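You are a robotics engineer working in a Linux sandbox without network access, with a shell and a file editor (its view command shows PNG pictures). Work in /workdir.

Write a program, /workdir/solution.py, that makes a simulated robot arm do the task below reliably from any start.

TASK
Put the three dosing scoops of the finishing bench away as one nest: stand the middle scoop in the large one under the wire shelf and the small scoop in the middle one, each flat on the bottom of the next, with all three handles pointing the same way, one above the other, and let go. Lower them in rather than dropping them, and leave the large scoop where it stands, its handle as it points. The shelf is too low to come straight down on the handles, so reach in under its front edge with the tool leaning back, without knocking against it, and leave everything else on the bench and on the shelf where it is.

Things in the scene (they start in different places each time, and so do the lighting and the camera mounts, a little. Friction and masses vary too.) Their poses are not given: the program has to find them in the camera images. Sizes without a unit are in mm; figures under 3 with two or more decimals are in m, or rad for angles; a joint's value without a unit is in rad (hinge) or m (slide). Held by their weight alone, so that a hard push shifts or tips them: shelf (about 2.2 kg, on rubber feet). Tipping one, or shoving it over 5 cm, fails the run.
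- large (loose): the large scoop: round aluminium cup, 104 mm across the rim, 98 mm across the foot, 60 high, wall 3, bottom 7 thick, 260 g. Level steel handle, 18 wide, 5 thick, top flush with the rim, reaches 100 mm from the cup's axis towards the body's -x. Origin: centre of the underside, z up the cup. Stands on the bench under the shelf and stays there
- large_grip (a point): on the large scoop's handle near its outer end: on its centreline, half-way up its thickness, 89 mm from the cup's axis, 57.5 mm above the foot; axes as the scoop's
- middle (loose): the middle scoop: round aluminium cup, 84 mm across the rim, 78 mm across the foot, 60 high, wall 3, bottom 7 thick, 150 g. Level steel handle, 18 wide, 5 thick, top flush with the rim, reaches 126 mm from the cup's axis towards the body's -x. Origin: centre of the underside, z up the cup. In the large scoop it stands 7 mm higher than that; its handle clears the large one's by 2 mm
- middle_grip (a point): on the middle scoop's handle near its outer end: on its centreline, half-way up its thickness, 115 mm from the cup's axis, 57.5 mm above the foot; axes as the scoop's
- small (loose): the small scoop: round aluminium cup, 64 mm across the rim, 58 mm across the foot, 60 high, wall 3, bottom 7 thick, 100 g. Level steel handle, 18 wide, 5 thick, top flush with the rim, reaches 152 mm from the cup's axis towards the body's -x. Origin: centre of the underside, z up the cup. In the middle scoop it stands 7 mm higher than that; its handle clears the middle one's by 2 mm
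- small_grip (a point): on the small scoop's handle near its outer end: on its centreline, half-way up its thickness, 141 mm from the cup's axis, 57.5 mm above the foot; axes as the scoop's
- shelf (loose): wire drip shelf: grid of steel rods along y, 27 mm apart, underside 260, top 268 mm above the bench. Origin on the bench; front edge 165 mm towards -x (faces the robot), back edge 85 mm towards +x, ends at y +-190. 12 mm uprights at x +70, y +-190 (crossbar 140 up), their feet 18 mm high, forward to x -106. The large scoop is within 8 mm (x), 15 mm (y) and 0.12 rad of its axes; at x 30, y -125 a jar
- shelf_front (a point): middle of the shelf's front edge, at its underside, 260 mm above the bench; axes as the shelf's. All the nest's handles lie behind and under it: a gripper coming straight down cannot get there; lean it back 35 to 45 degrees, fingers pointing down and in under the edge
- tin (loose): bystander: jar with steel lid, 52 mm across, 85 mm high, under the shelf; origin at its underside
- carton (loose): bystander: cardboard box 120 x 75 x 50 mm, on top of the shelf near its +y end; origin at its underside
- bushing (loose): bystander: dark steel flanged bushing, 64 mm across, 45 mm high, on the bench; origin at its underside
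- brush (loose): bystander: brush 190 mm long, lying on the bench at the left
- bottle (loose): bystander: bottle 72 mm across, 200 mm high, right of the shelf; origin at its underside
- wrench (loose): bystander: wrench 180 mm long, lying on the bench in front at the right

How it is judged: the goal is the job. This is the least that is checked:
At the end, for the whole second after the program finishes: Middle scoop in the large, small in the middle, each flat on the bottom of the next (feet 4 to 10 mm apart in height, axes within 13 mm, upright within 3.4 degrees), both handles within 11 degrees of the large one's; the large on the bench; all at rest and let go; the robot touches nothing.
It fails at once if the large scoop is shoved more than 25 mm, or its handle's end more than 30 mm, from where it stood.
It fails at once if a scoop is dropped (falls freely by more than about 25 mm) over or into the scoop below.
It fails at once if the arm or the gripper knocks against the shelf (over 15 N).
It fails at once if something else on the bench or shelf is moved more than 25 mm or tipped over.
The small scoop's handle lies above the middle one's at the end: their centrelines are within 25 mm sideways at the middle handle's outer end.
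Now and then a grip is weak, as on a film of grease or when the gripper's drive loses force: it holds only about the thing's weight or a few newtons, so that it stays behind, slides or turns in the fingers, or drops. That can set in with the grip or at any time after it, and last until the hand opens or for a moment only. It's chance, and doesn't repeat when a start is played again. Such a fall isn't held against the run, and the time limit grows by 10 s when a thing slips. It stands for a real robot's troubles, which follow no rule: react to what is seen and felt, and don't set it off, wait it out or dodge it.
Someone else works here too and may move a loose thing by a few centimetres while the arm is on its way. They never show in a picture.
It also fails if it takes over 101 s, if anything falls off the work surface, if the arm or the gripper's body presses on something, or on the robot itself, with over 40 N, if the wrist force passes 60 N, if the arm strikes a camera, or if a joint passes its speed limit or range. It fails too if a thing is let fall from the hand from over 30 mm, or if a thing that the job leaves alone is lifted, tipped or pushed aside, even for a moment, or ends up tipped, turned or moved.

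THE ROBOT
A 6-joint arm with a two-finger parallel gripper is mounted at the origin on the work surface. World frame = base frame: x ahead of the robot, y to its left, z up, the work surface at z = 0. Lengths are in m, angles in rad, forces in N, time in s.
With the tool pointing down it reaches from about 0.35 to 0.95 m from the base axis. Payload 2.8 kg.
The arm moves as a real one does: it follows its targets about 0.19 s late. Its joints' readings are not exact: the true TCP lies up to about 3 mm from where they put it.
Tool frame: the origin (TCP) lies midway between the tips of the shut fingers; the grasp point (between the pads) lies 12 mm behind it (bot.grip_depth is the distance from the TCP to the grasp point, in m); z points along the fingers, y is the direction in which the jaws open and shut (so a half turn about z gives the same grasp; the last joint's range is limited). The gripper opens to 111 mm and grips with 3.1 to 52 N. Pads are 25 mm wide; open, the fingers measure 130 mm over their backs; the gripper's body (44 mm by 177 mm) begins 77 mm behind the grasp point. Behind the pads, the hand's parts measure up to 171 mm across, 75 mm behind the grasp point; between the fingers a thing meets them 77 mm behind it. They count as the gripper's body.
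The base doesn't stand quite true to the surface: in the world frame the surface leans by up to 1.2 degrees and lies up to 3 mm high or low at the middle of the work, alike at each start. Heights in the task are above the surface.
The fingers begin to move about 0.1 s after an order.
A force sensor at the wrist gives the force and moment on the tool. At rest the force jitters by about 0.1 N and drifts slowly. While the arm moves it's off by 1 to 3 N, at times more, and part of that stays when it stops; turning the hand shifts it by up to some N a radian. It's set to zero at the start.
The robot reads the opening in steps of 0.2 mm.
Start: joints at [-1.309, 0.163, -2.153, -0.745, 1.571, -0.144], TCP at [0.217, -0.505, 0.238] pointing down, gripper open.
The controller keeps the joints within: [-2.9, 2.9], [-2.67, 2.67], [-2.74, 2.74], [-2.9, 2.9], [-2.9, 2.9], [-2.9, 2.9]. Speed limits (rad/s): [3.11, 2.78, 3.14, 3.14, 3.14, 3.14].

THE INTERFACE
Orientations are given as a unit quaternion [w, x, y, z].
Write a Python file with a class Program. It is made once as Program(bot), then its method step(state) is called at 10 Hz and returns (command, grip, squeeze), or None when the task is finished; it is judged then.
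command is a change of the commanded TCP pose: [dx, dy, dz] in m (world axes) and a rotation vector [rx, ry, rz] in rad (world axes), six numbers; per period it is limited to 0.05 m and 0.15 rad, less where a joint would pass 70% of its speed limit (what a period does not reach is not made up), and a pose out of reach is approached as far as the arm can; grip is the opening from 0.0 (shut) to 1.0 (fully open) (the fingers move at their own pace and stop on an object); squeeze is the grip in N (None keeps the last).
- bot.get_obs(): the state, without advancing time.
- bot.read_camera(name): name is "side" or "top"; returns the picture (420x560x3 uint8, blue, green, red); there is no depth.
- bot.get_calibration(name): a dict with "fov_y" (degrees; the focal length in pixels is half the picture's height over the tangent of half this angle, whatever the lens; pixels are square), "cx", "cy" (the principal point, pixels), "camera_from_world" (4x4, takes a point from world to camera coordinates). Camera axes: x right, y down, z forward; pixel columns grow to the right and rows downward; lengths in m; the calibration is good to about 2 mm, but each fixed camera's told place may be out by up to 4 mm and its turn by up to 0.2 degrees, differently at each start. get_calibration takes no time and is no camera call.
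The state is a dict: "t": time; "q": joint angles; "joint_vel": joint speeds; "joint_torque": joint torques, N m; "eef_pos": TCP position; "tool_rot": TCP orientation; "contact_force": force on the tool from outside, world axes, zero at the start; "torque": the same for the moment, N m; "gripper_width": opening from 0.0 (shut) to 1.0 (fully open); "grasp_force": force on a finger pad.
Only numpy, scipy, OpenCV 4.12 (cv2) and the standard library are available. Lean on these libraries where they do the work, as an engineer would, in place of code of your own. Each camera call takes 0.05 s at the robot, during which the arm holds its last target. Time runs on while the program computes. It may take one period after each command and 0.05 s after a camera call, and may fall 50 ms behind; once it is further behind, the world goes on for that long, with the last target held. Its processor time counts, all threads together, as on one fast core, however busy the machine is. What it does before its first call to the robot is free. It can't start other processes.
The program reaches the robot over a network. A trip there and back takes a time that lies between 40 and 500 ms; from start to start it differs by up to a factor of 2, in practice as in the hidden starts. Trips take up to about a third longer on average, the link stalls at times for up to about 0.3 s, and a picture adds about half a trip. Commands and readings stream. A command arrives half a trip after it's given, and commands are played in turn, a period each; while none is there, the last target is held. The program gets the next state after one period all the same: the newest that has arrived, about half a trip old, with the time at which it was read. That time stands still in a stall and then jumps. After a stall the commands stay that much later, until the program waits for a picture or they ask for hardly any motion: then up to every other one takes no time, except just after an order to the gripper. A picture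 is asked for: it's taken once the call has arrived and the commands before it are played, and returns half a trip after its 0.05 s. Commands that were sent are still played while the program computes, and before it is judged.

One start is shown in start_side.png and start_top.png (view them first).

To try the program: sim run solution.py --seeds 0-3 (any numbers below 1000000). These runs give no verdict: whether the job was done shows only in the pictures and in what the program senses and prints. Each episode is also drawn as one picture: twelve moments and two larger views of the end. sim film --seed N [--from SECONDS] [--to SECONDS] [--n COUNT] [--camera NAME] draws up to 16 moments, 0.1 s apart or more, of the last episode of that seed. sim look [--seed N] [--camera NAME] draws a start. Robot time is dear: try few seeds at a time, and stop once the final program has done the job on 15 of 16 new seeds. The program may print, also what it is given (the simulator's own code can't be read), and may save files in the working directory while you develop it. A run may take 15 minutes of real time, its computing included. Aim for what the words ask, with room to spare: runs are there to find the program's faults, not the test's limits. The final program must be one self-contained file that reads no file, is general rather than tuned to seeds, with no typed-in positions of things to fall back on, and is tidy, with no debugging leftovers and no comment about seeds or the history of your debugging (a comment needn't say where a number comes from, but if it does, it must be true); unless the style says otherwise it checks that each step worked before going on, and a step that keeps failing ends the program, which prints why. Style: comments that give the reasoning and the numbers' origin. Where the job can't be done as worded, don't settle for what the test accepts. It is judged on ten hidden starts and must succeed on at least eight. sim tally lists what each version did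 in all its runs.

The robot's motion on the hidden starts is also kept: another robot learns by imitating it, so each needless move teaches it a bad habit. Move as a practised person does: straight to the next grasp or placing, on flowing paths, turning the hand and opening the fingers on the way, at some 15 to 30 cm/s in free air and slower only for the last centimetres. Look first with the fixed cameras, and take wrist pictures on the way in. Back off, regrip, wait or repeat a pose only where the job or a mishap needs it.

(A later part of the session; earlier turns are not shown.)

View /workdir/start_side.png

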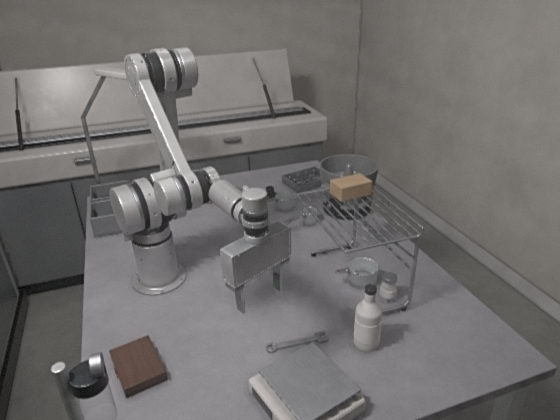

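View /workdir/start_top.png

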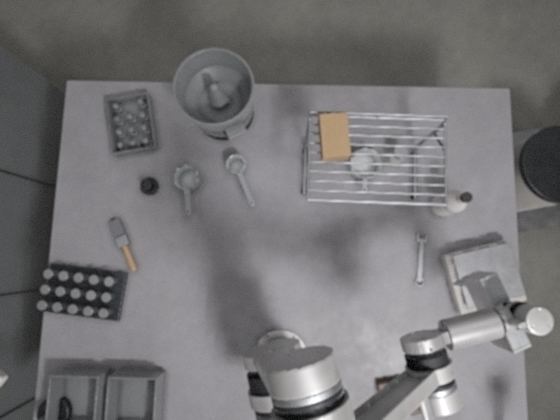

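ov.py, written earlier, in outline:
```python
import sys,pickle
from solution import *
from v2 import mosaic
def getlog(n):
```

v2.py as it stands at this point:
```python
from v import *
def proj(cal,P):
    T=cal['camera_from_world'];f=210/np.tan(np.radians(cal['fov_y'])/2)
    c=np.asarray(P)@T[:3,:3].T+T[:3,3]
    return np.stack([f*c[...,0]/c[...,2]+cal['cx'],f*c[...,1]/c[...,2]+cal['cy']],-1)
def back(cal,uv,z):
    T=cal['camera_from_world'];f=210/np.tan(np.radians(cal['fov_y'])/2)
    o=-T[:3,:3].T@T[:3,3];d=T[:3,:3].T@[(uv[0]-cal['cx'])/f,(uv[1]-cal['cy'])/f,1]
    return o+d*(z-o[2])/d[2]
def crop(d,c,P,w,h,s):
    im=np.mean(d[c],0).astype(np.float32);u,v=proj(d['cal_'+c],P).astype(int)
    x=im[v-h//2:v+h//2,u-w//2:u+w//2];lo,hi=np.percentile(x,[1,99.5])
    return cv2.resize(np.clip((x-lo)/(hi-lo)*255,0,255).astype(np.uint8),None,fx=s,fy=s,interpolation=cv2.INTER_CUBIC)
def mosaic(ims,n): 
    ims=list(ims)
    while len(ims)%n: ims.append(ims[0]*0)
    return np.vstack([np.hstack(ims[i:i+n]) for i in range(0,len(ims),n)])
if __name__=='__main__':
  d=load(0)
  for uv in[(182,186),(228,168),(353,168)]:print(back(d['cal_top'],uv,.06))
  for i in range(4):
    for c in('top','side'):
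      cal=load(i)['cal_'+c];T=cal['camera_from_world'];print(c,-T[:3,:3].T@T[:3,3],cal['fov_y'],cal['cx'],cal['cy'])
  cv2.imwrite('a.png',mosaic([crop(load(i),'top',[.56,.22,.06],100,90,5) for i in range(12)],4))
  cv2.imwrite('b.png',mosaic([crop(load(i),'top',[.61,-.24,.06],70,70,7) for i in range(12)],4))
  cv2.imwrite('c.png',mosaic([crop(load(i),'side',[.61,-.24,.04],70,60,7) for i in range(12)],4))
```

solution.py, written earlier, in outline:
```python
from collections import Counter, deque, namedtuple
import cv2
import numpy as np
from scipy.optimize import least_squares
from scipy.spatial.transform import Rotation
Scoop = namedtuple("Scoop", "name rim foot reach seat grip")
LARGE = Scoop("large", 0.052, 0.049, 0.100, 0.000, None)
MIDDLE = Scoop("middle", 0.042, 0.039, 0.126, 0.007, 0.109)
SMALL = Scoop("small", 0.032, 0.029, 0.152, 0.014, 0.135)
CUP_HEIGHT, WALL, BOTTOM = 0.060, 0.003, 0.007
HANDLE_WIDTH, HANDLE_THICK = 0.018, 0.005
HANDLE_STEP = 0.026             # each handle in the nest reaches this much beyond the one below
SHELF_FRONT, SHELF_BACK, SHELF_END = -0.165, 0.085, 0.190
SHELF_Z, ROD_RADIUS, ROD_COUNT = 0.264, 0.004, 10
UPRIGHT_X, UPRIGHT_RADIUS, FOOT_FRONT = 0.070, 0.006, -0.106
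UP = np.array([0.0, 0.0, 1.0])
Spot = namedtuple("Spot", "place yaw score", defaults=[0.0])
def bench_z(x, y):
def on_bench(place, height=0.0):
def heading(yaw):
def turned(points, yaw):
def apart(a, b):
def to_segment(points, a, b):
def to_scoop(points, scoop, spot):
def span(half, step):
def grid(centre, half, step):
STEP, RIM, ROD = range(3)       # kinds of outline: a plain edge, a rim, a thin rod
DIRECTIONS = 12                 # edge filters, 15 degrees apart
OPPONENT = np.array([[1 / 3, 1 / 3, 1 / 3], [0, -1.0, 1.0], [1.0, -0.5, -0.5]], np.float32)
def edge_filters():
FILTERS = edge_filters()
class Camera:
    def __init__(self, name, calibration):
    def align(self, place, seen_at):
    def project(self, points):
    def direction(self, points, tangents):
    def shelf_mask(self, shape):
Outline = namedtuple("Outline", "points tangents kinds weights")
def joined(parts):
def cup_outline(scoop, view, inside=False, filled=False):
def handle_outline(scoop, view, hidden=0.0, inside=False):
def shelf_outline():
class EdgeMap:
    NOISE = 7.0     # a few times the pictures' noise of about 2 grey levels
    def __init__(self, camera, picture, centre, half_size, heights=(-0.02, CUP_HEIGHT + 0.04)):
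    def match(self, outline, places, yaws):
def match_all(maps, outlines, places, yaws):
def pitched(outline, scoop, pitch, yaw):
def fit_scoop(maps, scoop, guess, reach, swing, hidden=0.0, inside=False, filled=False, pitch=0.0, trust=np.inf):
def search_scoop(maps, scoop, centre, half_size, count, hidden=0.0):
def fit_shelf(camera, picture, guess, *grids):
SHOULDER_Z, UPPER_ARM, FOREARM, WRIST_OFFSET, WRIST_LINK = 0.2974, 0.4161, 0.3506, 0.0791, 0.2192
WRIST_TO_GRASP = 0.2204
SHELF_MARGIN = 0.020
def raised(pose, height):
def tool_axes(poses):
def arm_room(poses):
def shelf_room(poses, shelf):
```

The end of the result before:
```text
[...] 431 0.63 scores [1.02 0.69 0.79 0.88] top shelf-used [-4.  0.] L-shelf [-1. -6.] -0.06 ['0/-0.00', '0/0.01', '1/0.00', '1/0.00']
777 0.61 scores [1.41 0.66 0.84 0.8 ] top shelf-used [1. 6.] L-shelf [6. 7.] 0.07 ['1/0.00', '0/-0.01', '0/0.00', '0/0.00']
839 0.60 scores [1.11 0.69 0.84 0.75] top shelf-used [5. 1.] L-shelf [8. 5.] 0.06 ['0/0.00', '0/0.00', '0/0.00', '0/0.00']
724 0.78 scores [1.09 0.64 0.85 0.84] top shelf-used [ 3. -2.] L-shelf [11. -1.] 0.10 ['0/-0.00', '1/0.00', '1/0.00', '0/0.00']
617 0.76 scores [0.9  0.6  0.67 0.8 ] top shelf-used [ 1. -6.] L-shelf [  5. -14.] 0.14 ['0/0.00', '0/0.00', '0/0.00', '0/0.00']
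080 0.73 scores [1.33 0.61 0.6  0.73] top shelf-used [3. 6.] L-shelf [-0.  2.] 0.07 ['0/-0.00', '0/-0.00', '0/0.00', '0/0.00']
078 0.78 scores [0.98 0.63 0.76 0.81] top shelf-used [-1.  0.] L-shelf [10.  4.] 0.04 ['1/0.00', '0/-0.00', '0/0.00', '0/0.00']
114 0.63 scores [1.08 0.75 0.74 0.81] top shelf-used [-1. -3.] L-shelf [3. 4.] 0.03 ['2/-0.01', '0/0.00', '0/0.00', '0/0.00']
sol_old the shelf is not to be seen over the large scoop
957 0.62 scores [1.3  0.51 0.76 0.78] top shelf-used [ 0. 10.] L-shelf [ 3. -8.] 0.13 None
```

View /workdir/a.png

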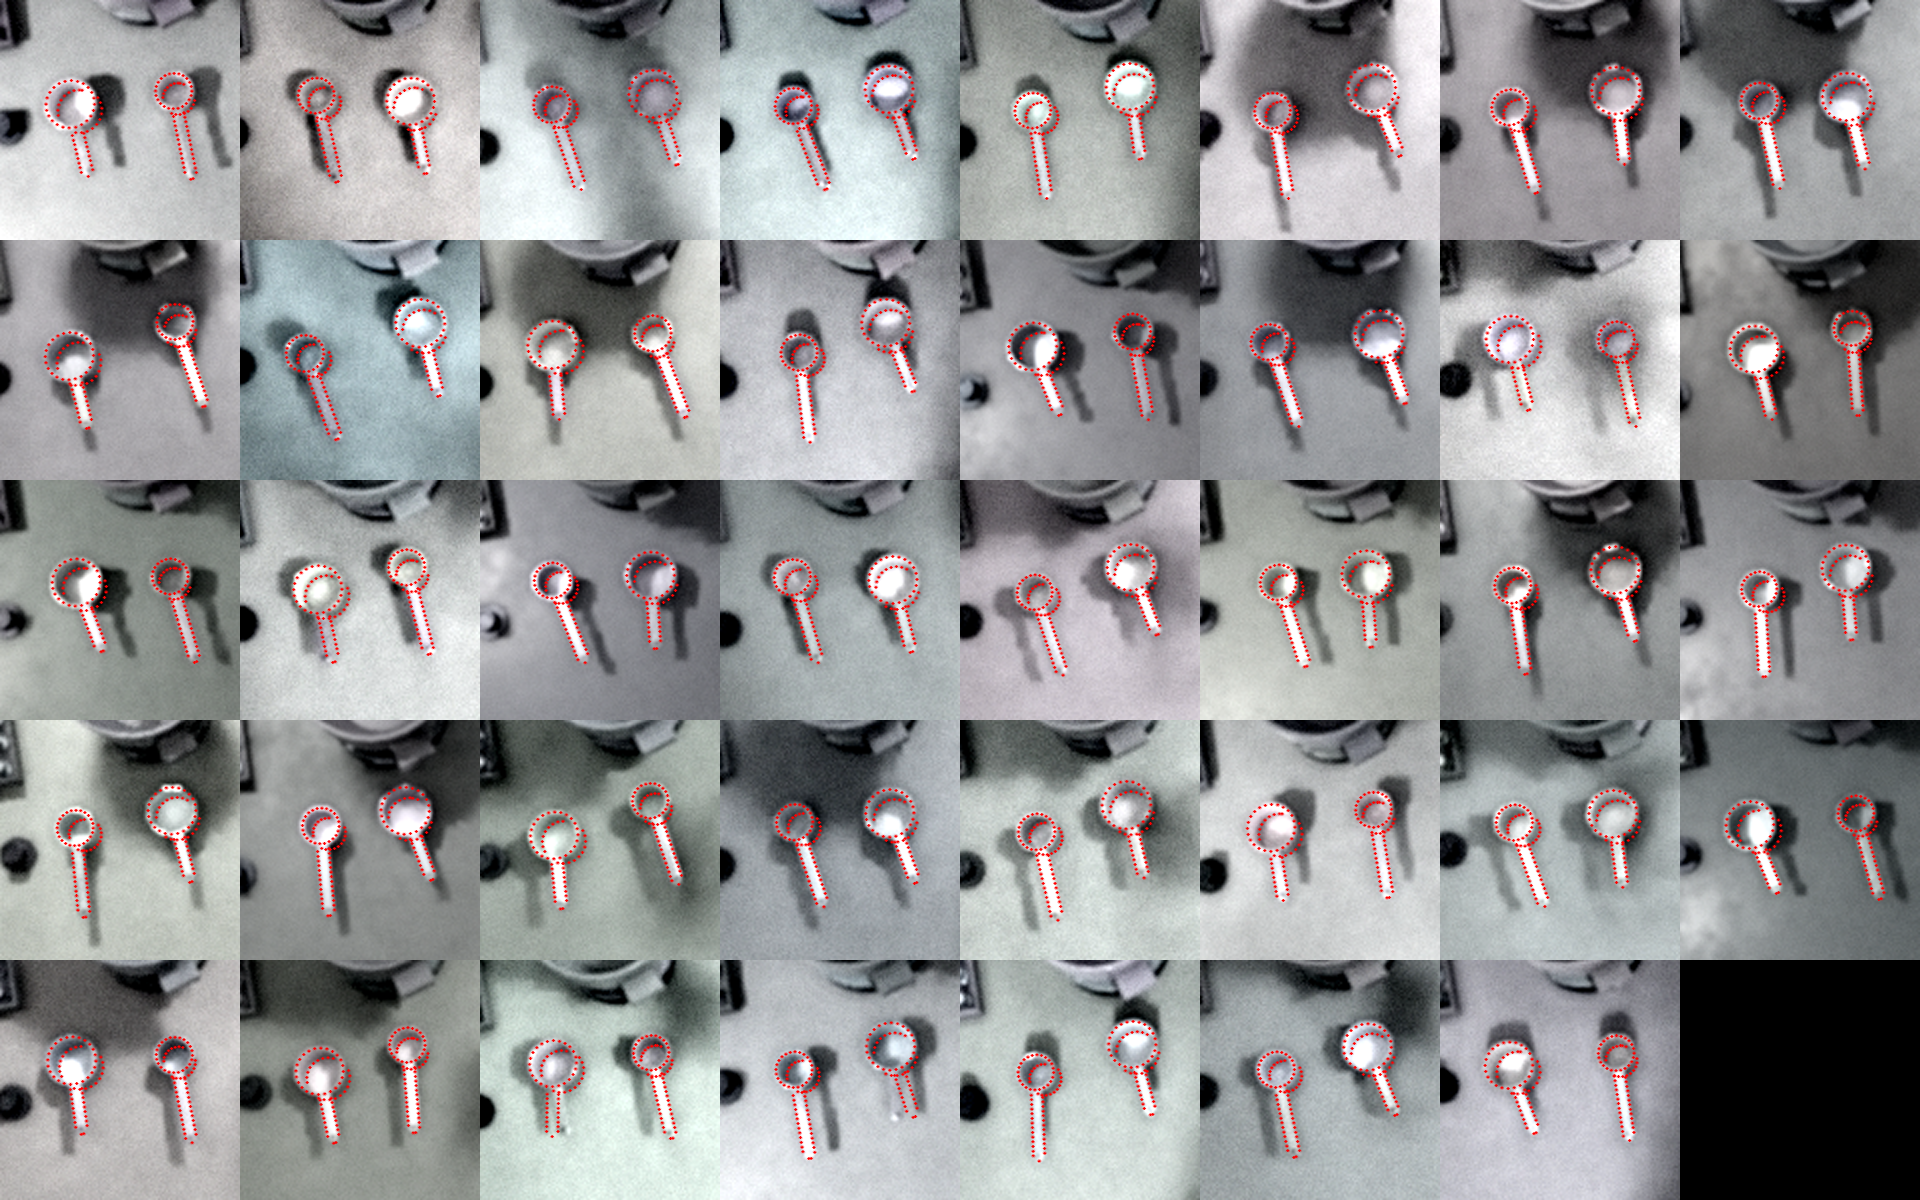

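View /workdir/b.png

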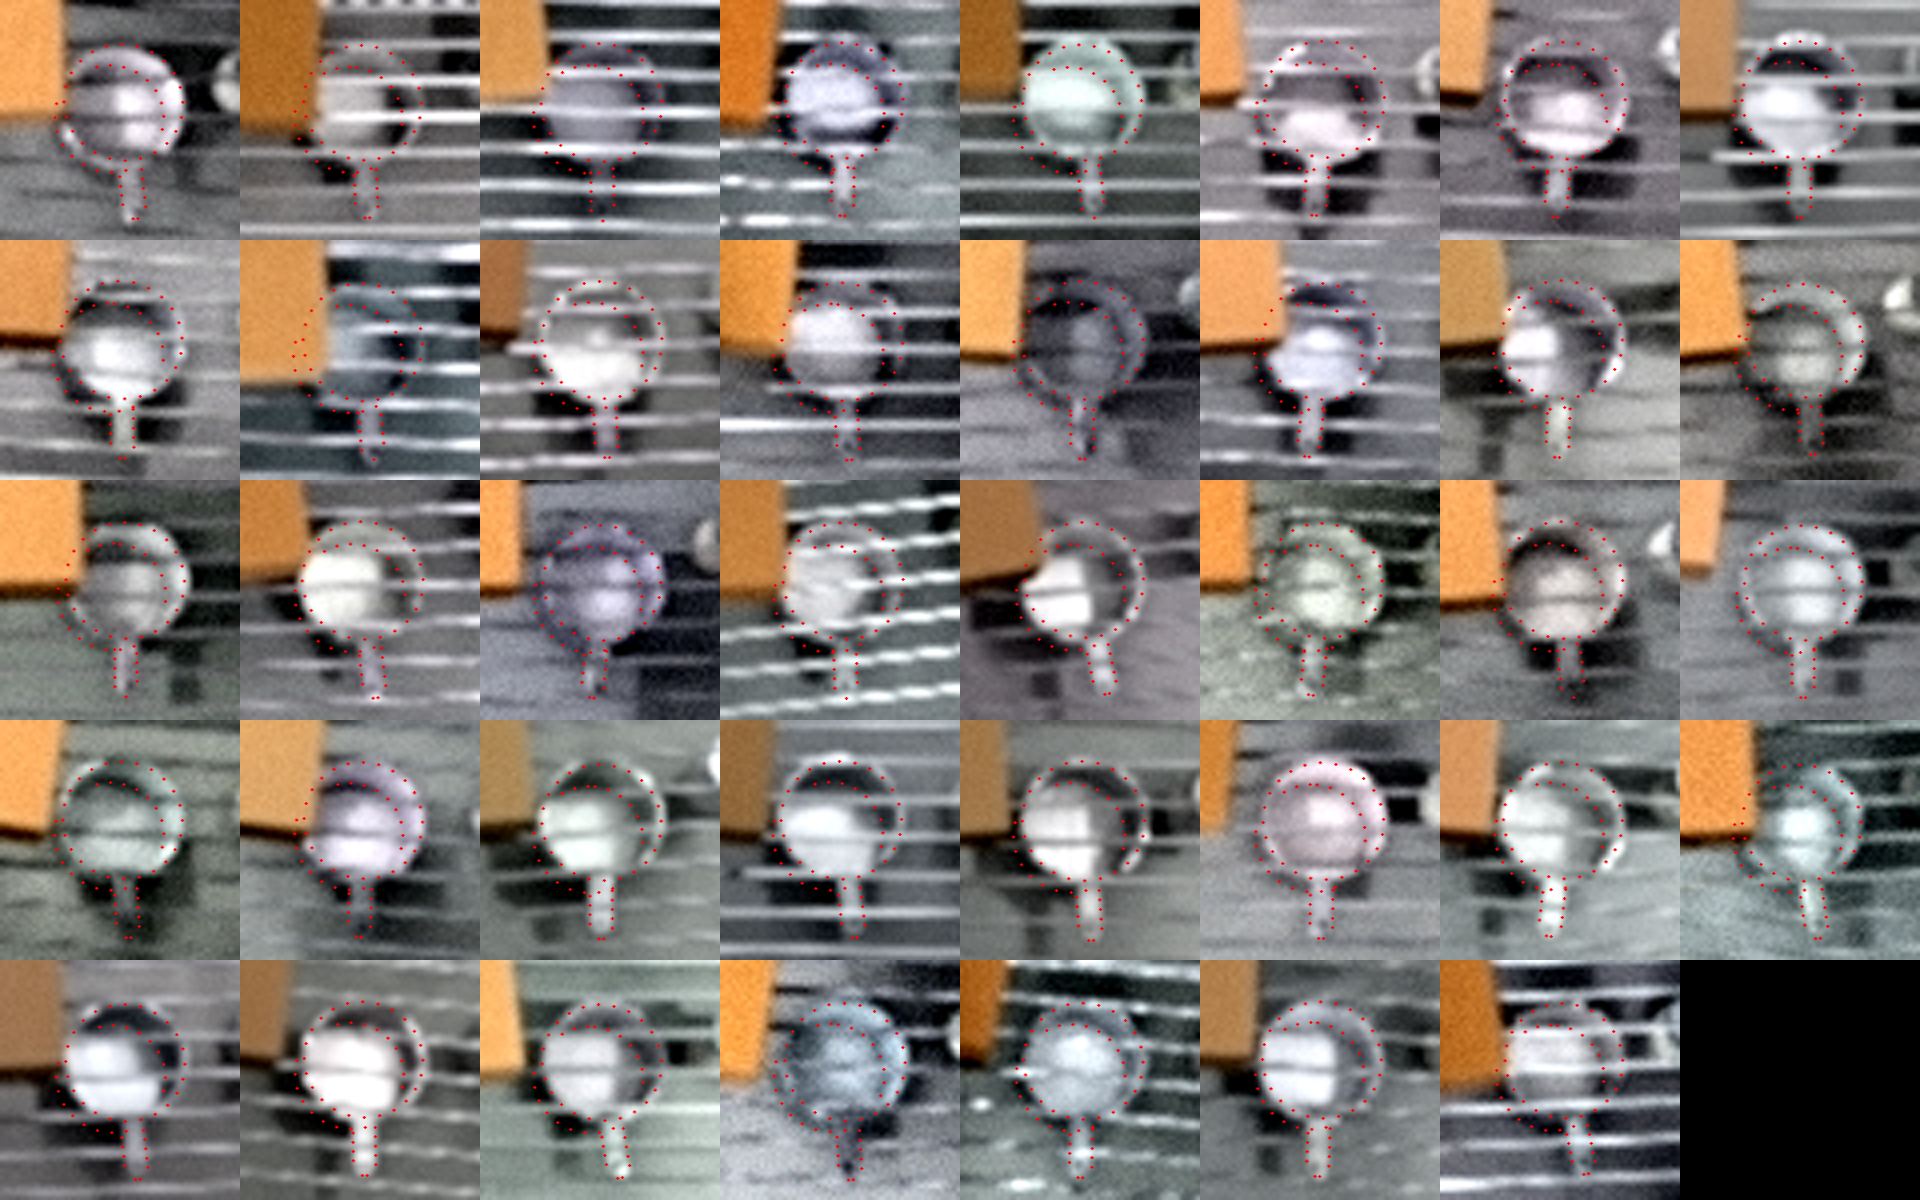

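```bash
cd /workdir && cat > s5.py <<'EOF'
from ov import *
A=[]
for n in ('617','080'):
    d,cams=getlog(n)
    F=[f for f in d['fits'] if f[1]=='middle' and f[0]==2];b=max((Spot(*f[2]) for f in F),key=lambda s:s.score);print(b)
    print([(f[0],np.round(f[2][0],3),round(f[2][1],2),round(f[2][2],2)) for f in d['fits'] if f[1]=='middle' and f[0]==4])
    for nm,im,t,pose in d['pics'][:4]: A.append(overlay(cams[nm],im,[],b.place+[-.04,0,.04],80,6))
cv2.imwrite('a.png',mosaic(A,4))
EOF
python3 s5.py
```

View /workdir/a.png

```text
Spot(place=array([0.6165    , 0.3195    , 0.00263475]), yaw=np.float64(0.0025000000000000022), score=np.float64(0.6662778136550739))
[(4, array([0.63 , 0.315, 0.003]), np.float64(0.02), np.float64(0.49)), (4, array([0.569, 0.364, 0.002]), np.float64(0.73), np.float64(0.26)), (4, array([0.64 , 0.35 , 0.003]), np.float64(0.18), np.float64(0.3)), (4, array([0.564, 0.284, 0.002]), np.float64(-0.47), np.float64(0.29)), (4, array([0.684, 0.368, 0.004]), np.float64(-1.31), np.float64(0.3)), (4, array([0.634, 0.315, 0.003]), np.float64(0.17), np.float64(0.64)), (4, array([0.636, 0.316, 0.003]), np.float64(0.18), np.float64(0.71))]
Spot(place=array([0.625    , 0.171    , 0.0020325]), yaw=np.float64(0.35), score=np.float64(0.5984104701450893))
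[(4, array([0.624, 0.17 , 0.002]), np.float64(0.41), np.float64(0.58)), (4, array([0.586, 0.195, 0.002]), np.float64(0.57), np.float64(0.2)), (4, array([0.678, 0.237, 0.003]), np.float64(0.31), np.float64(0.23)), (4, array([0.585, 0.105, 0.001]), np.float64(-0.62), np.float64(0.24)), (4, array([0.643, 0.136, 0.002]), np.float64(0.16), np.float64(0.29)), (4, array([0.624, 0.171, 0.002]), np.float64(0.1), np.float64(0.62))]
```

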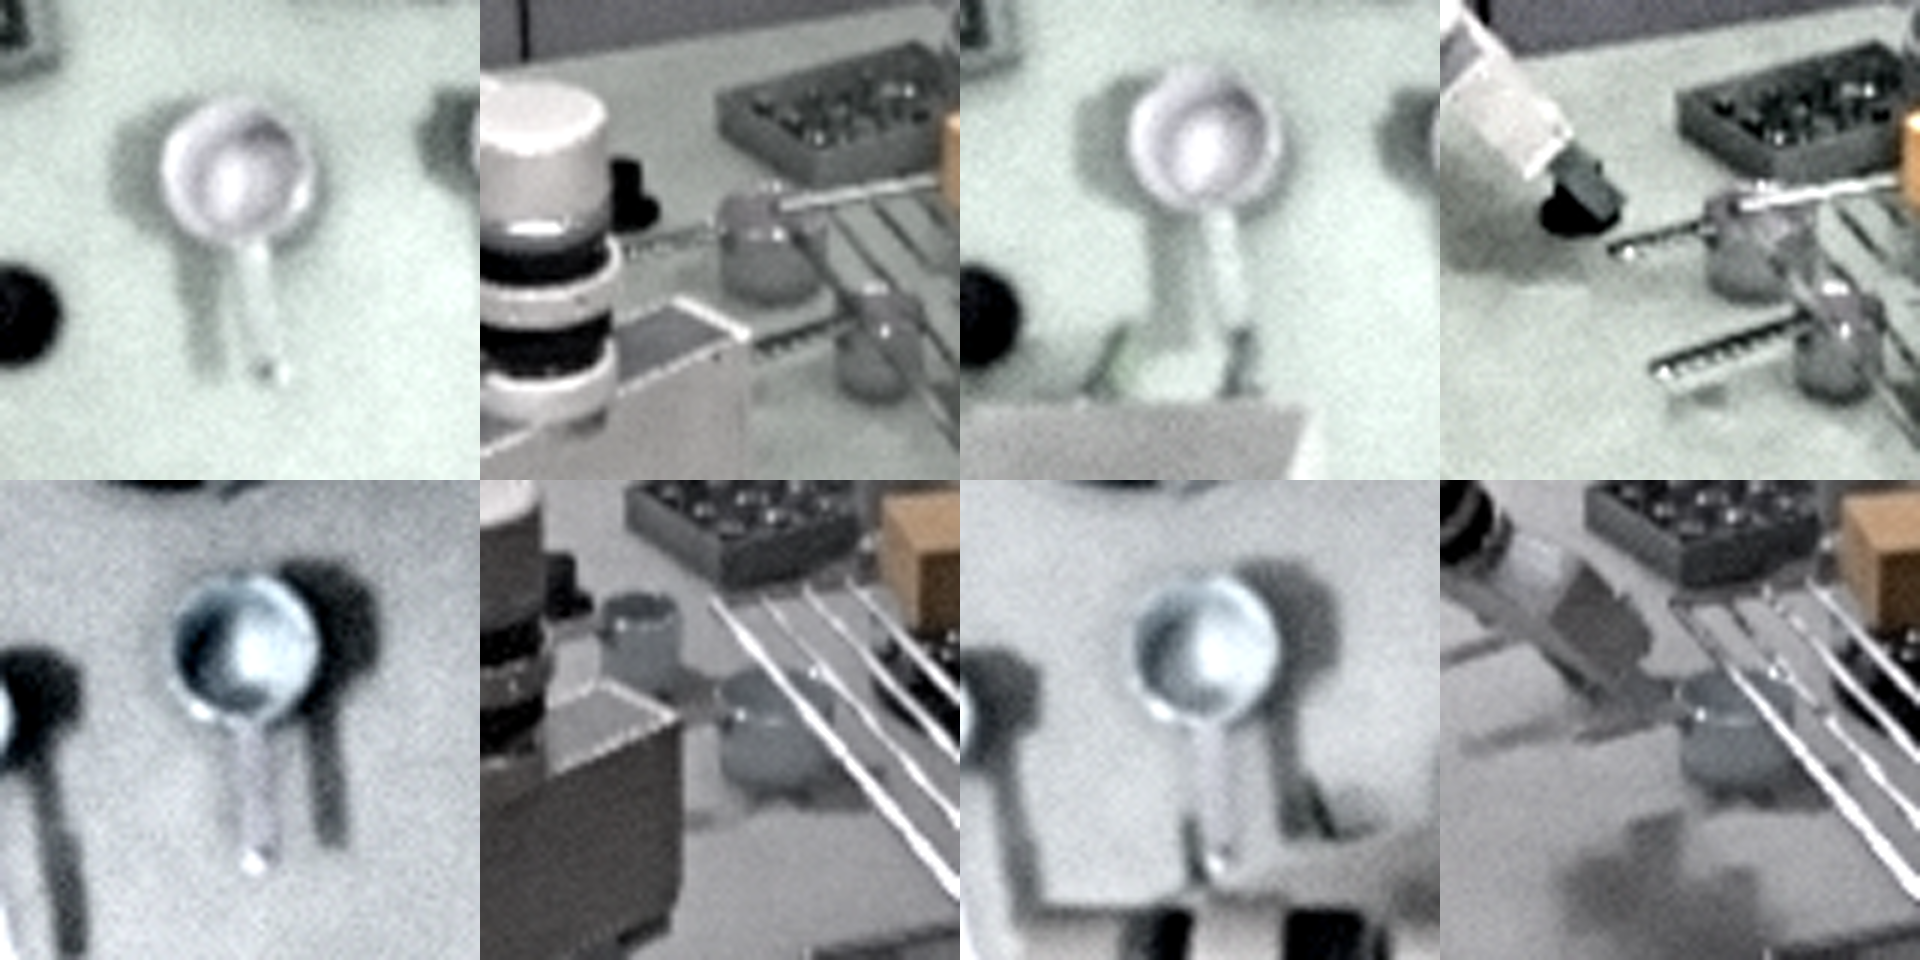

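```bash
cd /workdir && cat > s6.py <<'EOF'
from s4b import *
out=[]
for n,cal,tp,sp in starts():
    p=run(solution,cal,tp,sp);top=p.cameras[0]
    for sc in(MIDDLE,SMALL):
        s=p.spots[sc];out.append((n,sc.name,cal,top.matrix,tuple(top.shelf),tp,tuple(s)))
pickle.dump(out,open('handles.pkl','wb'))
EOF
sed -n 1,9p s4.py > s4b.py; python3 s6.py; cat > s7.py <<'EOF'
import pickle
from solution import *
from v2 import mosaic
SC={'middle':MIDDLE,'small':SMALL}
D=[]
for n,nm,cal,m,sh,tp,s in pickle.load(open('handles.pkl','rb')):
    c=Camera('top',cal['top']);c.matrix=m;c.shelf=Spot(*sh);s=Spot(*s)
    if nm=='middle' and n in('617','080'): s=s._replace(yaw={'617':.17,'080':.10}[n])
    D.append((n,SC[nm],c,tp,s))
if __name__=='__main__':
  A=[]
  for n,sc,c,tp,s in D:
    y,x=np.meshgrid(np.arange(.035,-.0351,-.001),-np.arange(.02,.17,.001))
    uv=c.project(s.place+turned(np.stack([x,y,0*x+.06],-1),s.yaw)).astype(np.float32)
    im=cv2.remap(tp,uv[...,0],uv[...,1],cv2.INTER_CUBIC).astype(float);lo,hi=np.percentile(im,[1,99.5]);im=np.clip((im-lo)/(hi-lo)*255,0,255).astype(np.uint8)
    im=cv2.resize(im,None,fx=1.5,fy=1.5);cv2.putText(im,n,(2,12),0,.4,(0,0,255));A.append(im)
  cv2.imwrite('a.png',mosaic(A,18))
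EOF
python3 s7.py
```

View /workdir/a.png

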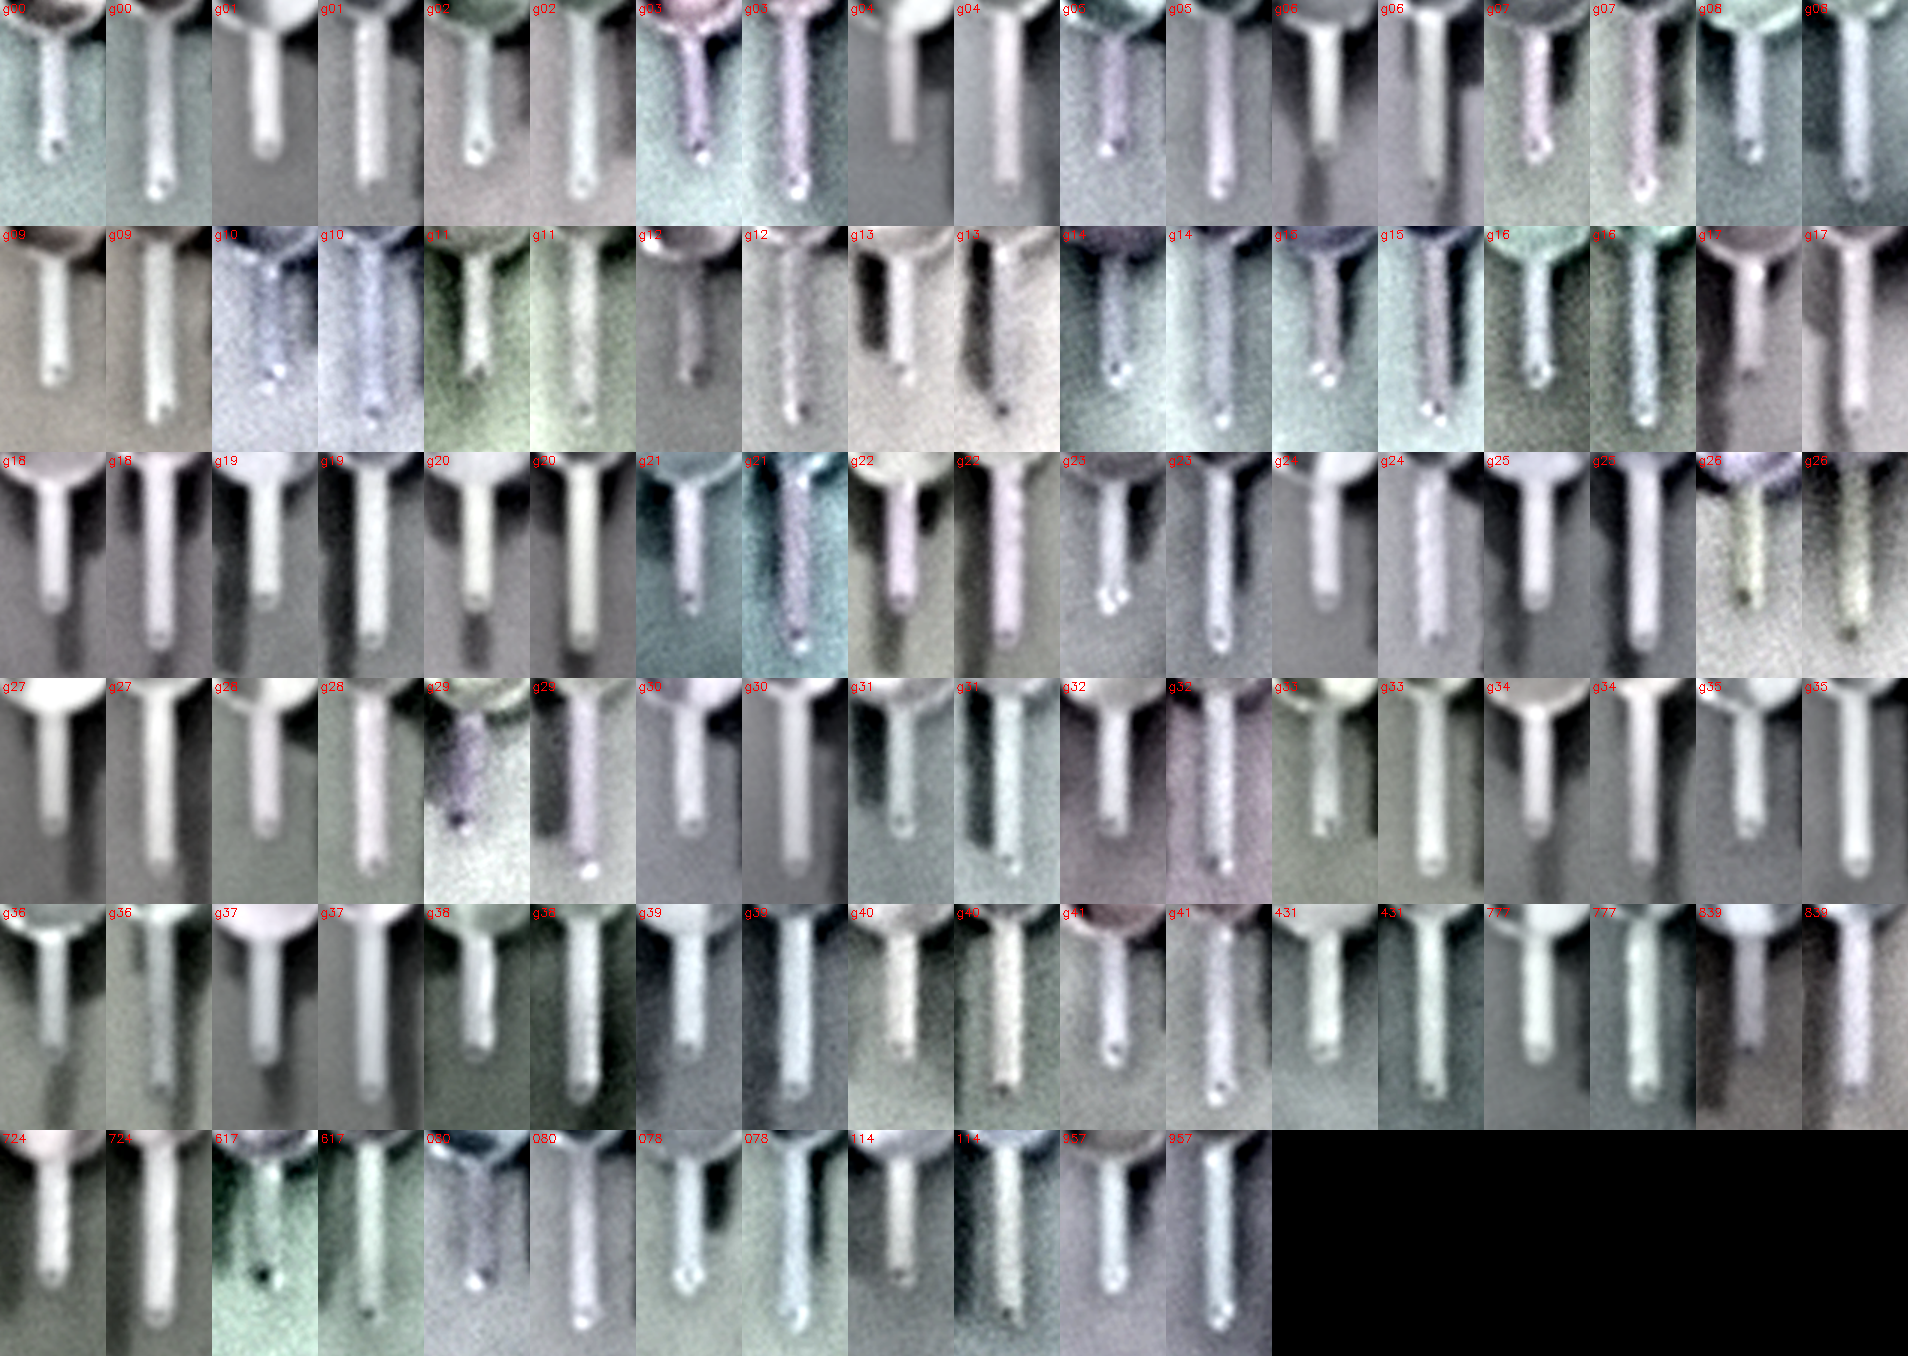

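```bash
cd /workdir && cat > s8.py <<'EOF'
from s7 import *
np.set_printoptions(precision=2,suppress=True,linewidth=200)
R=[]
for n,sc,c,tp,s in D:
    e=EdgeMap(c,tp,s.place,.19)
    yaws=span(1.4,.01);H=handle_outline(sc,c.centre-s.place)
    a,w=e.match(H,grid(s.place,.001,.001).reshape(-1,3),yaws);h=a.max(1)/w[:,0]
    g=tp.astype(np.float32).mean(2).astype(np.float32)
    k=np.sqrt(np.maximum(cv2.cornerMinEigenVal(g,4+1,ksize=3),0))
    uv=c.project(s.place+.06*UP-(sc.reach-.007)*heading(yaws)).astype(np.float32)
    t=cv2.remap(k,uv[None,:,0],uv[None,:,1],cv2.INTER_LINEAR)[0]
    near=abs(yaws-s.yaw)<.06;far=abs(yaws-s.yaw)>.12
    ts=t/np.hypot(t,5)
    R.append((n,sc.name,h[near].max(),h[far].max(),t[near].max(),t[far].max(),np.median(t),*[(h+q*ts)[near].max()-(h+q*ts)[far].max() for q in(0,.3,.5,.8,1.2)],yaws[(h+.6*ts).argmax()]-s.yaw))
R.sort(key=lambda r:r[7])
for r in R[:22]: print(r[:2],np.array(r[2:]))
X=np.array([r[2:] for r in R]);print(X.min(0),X.max(0))
EOF
python3 s8.py
```

```text
('617', 'middle') [ 0.5   0.53 10.86  7.37  1.79 -0.03  0.04  0.08  0.14  0.23  0.  ]
('080', 'middle') [ 0.43  0.45  9.63  8.76  1.74 -0.02  0.02  0.02  0.02  0.03  0.03]
('g29', 'middle') [ 0.39  0.36  6.23  8.87  1.57  0.03 -0.05 -0.08 -0.11 -0.14 -0.17]
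('g10', 'small') [0.51 0.45 4.45 4.82 1.48 0.07 0.07 0.07 0.06 0.06 0.01]
('g12', 'small') [ 0.54  0.46  8.08 10.68  2.53  0.08  0.22  0.27  0.29  0.32  0.01]
('g13', 'small') [ 0.53  0.44  9.95 10.59  1.91  0.09  0.25  0.36  0.38  0.37  0.01]
('g03', 'middle') [0.57 0.46 5.51 7.37 1.51 0.11 0.14 0.14 0.15 0.16 0.02]
('g15', 'middle') [0.63 0.51 8.4  3.66 1.55 0.12 0.24 0.32 0.44 0.58 0.  ]
('g12', 'middle') [ 0.5   0.38  7.1  14.31  1.57  0.12  0.22  0.24  0.2   0.15  0.01]
('g10', 'middle') [0.57 0.42 7.03 8.27 1.71 0.15 0.21 0.24 0.28 0.31 0.01]
('g26', 'middle') [ 0.56  0.41  6.74  5.78  1.98  0.15  0.28  0.33  0.4   0.48 -0.01]
('g15', 'small') [0.61 0.45 9.24 8.44 1.4  0.16 0.29 0.34 0.42 0.53 0.  ]
('g05', 'middle') [ 0.64  0.48  9.07  7.95  1.8   0.16  0.25  0.28  0.31  0.32 -0.  ]
('g14', 'middle') [0.59 0.43 8.01 4.05 1.49 0.17 0.32 0.41 0.52 0.6  0.02]
('g14', 'small') [0.6  0.43 7.56 7.68 1.56 0.17 0.31 0.4  0.47 0.49 0.02]
('g07', 'small') [0.66 0.47 5.92 8.69 1.66 0.19 0.26 0.31 0.37 0.43 0.02]
('g13', 'middle') [0.66 0.46 7.88 3.04 1.49 0.19 0.36 0.47 0.64 0.77 0.02]
('617', 'small') [0.76 0.52 8.14 7.07 1.47 0.23 0.29 0.32 0.37 0.44 0.01]
('g21', 'small') [0.66 0.43 7.17 4.81 1.54 0.24 0.42 0.54 0.68 0.76 0.01]
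('078', 'small') [ 0.79  0.53  5.72 10.43  1.39  0.26  0.36  0.42  0.51  0.53  0.  ]
('114', 'small') [0.79 0.52 6.06 6.29 1.85 0.27 0.35 0.39 0.44 0.5  0.01]
('g36', 'small') [0.69 0.41 9.25 4.08 1.54 0.27 0.42 0.47 0.54 0.64 0.01]
[ 0.39  0.31  4.45  2.03  1.26 -0.03 -0.05 -0.08 -0.11 -0.14 -0.17] [ 0.94  0.58 21.47 35.23  2.53  0.58  0.77  0.82  0.95  1.16  0.03]
```

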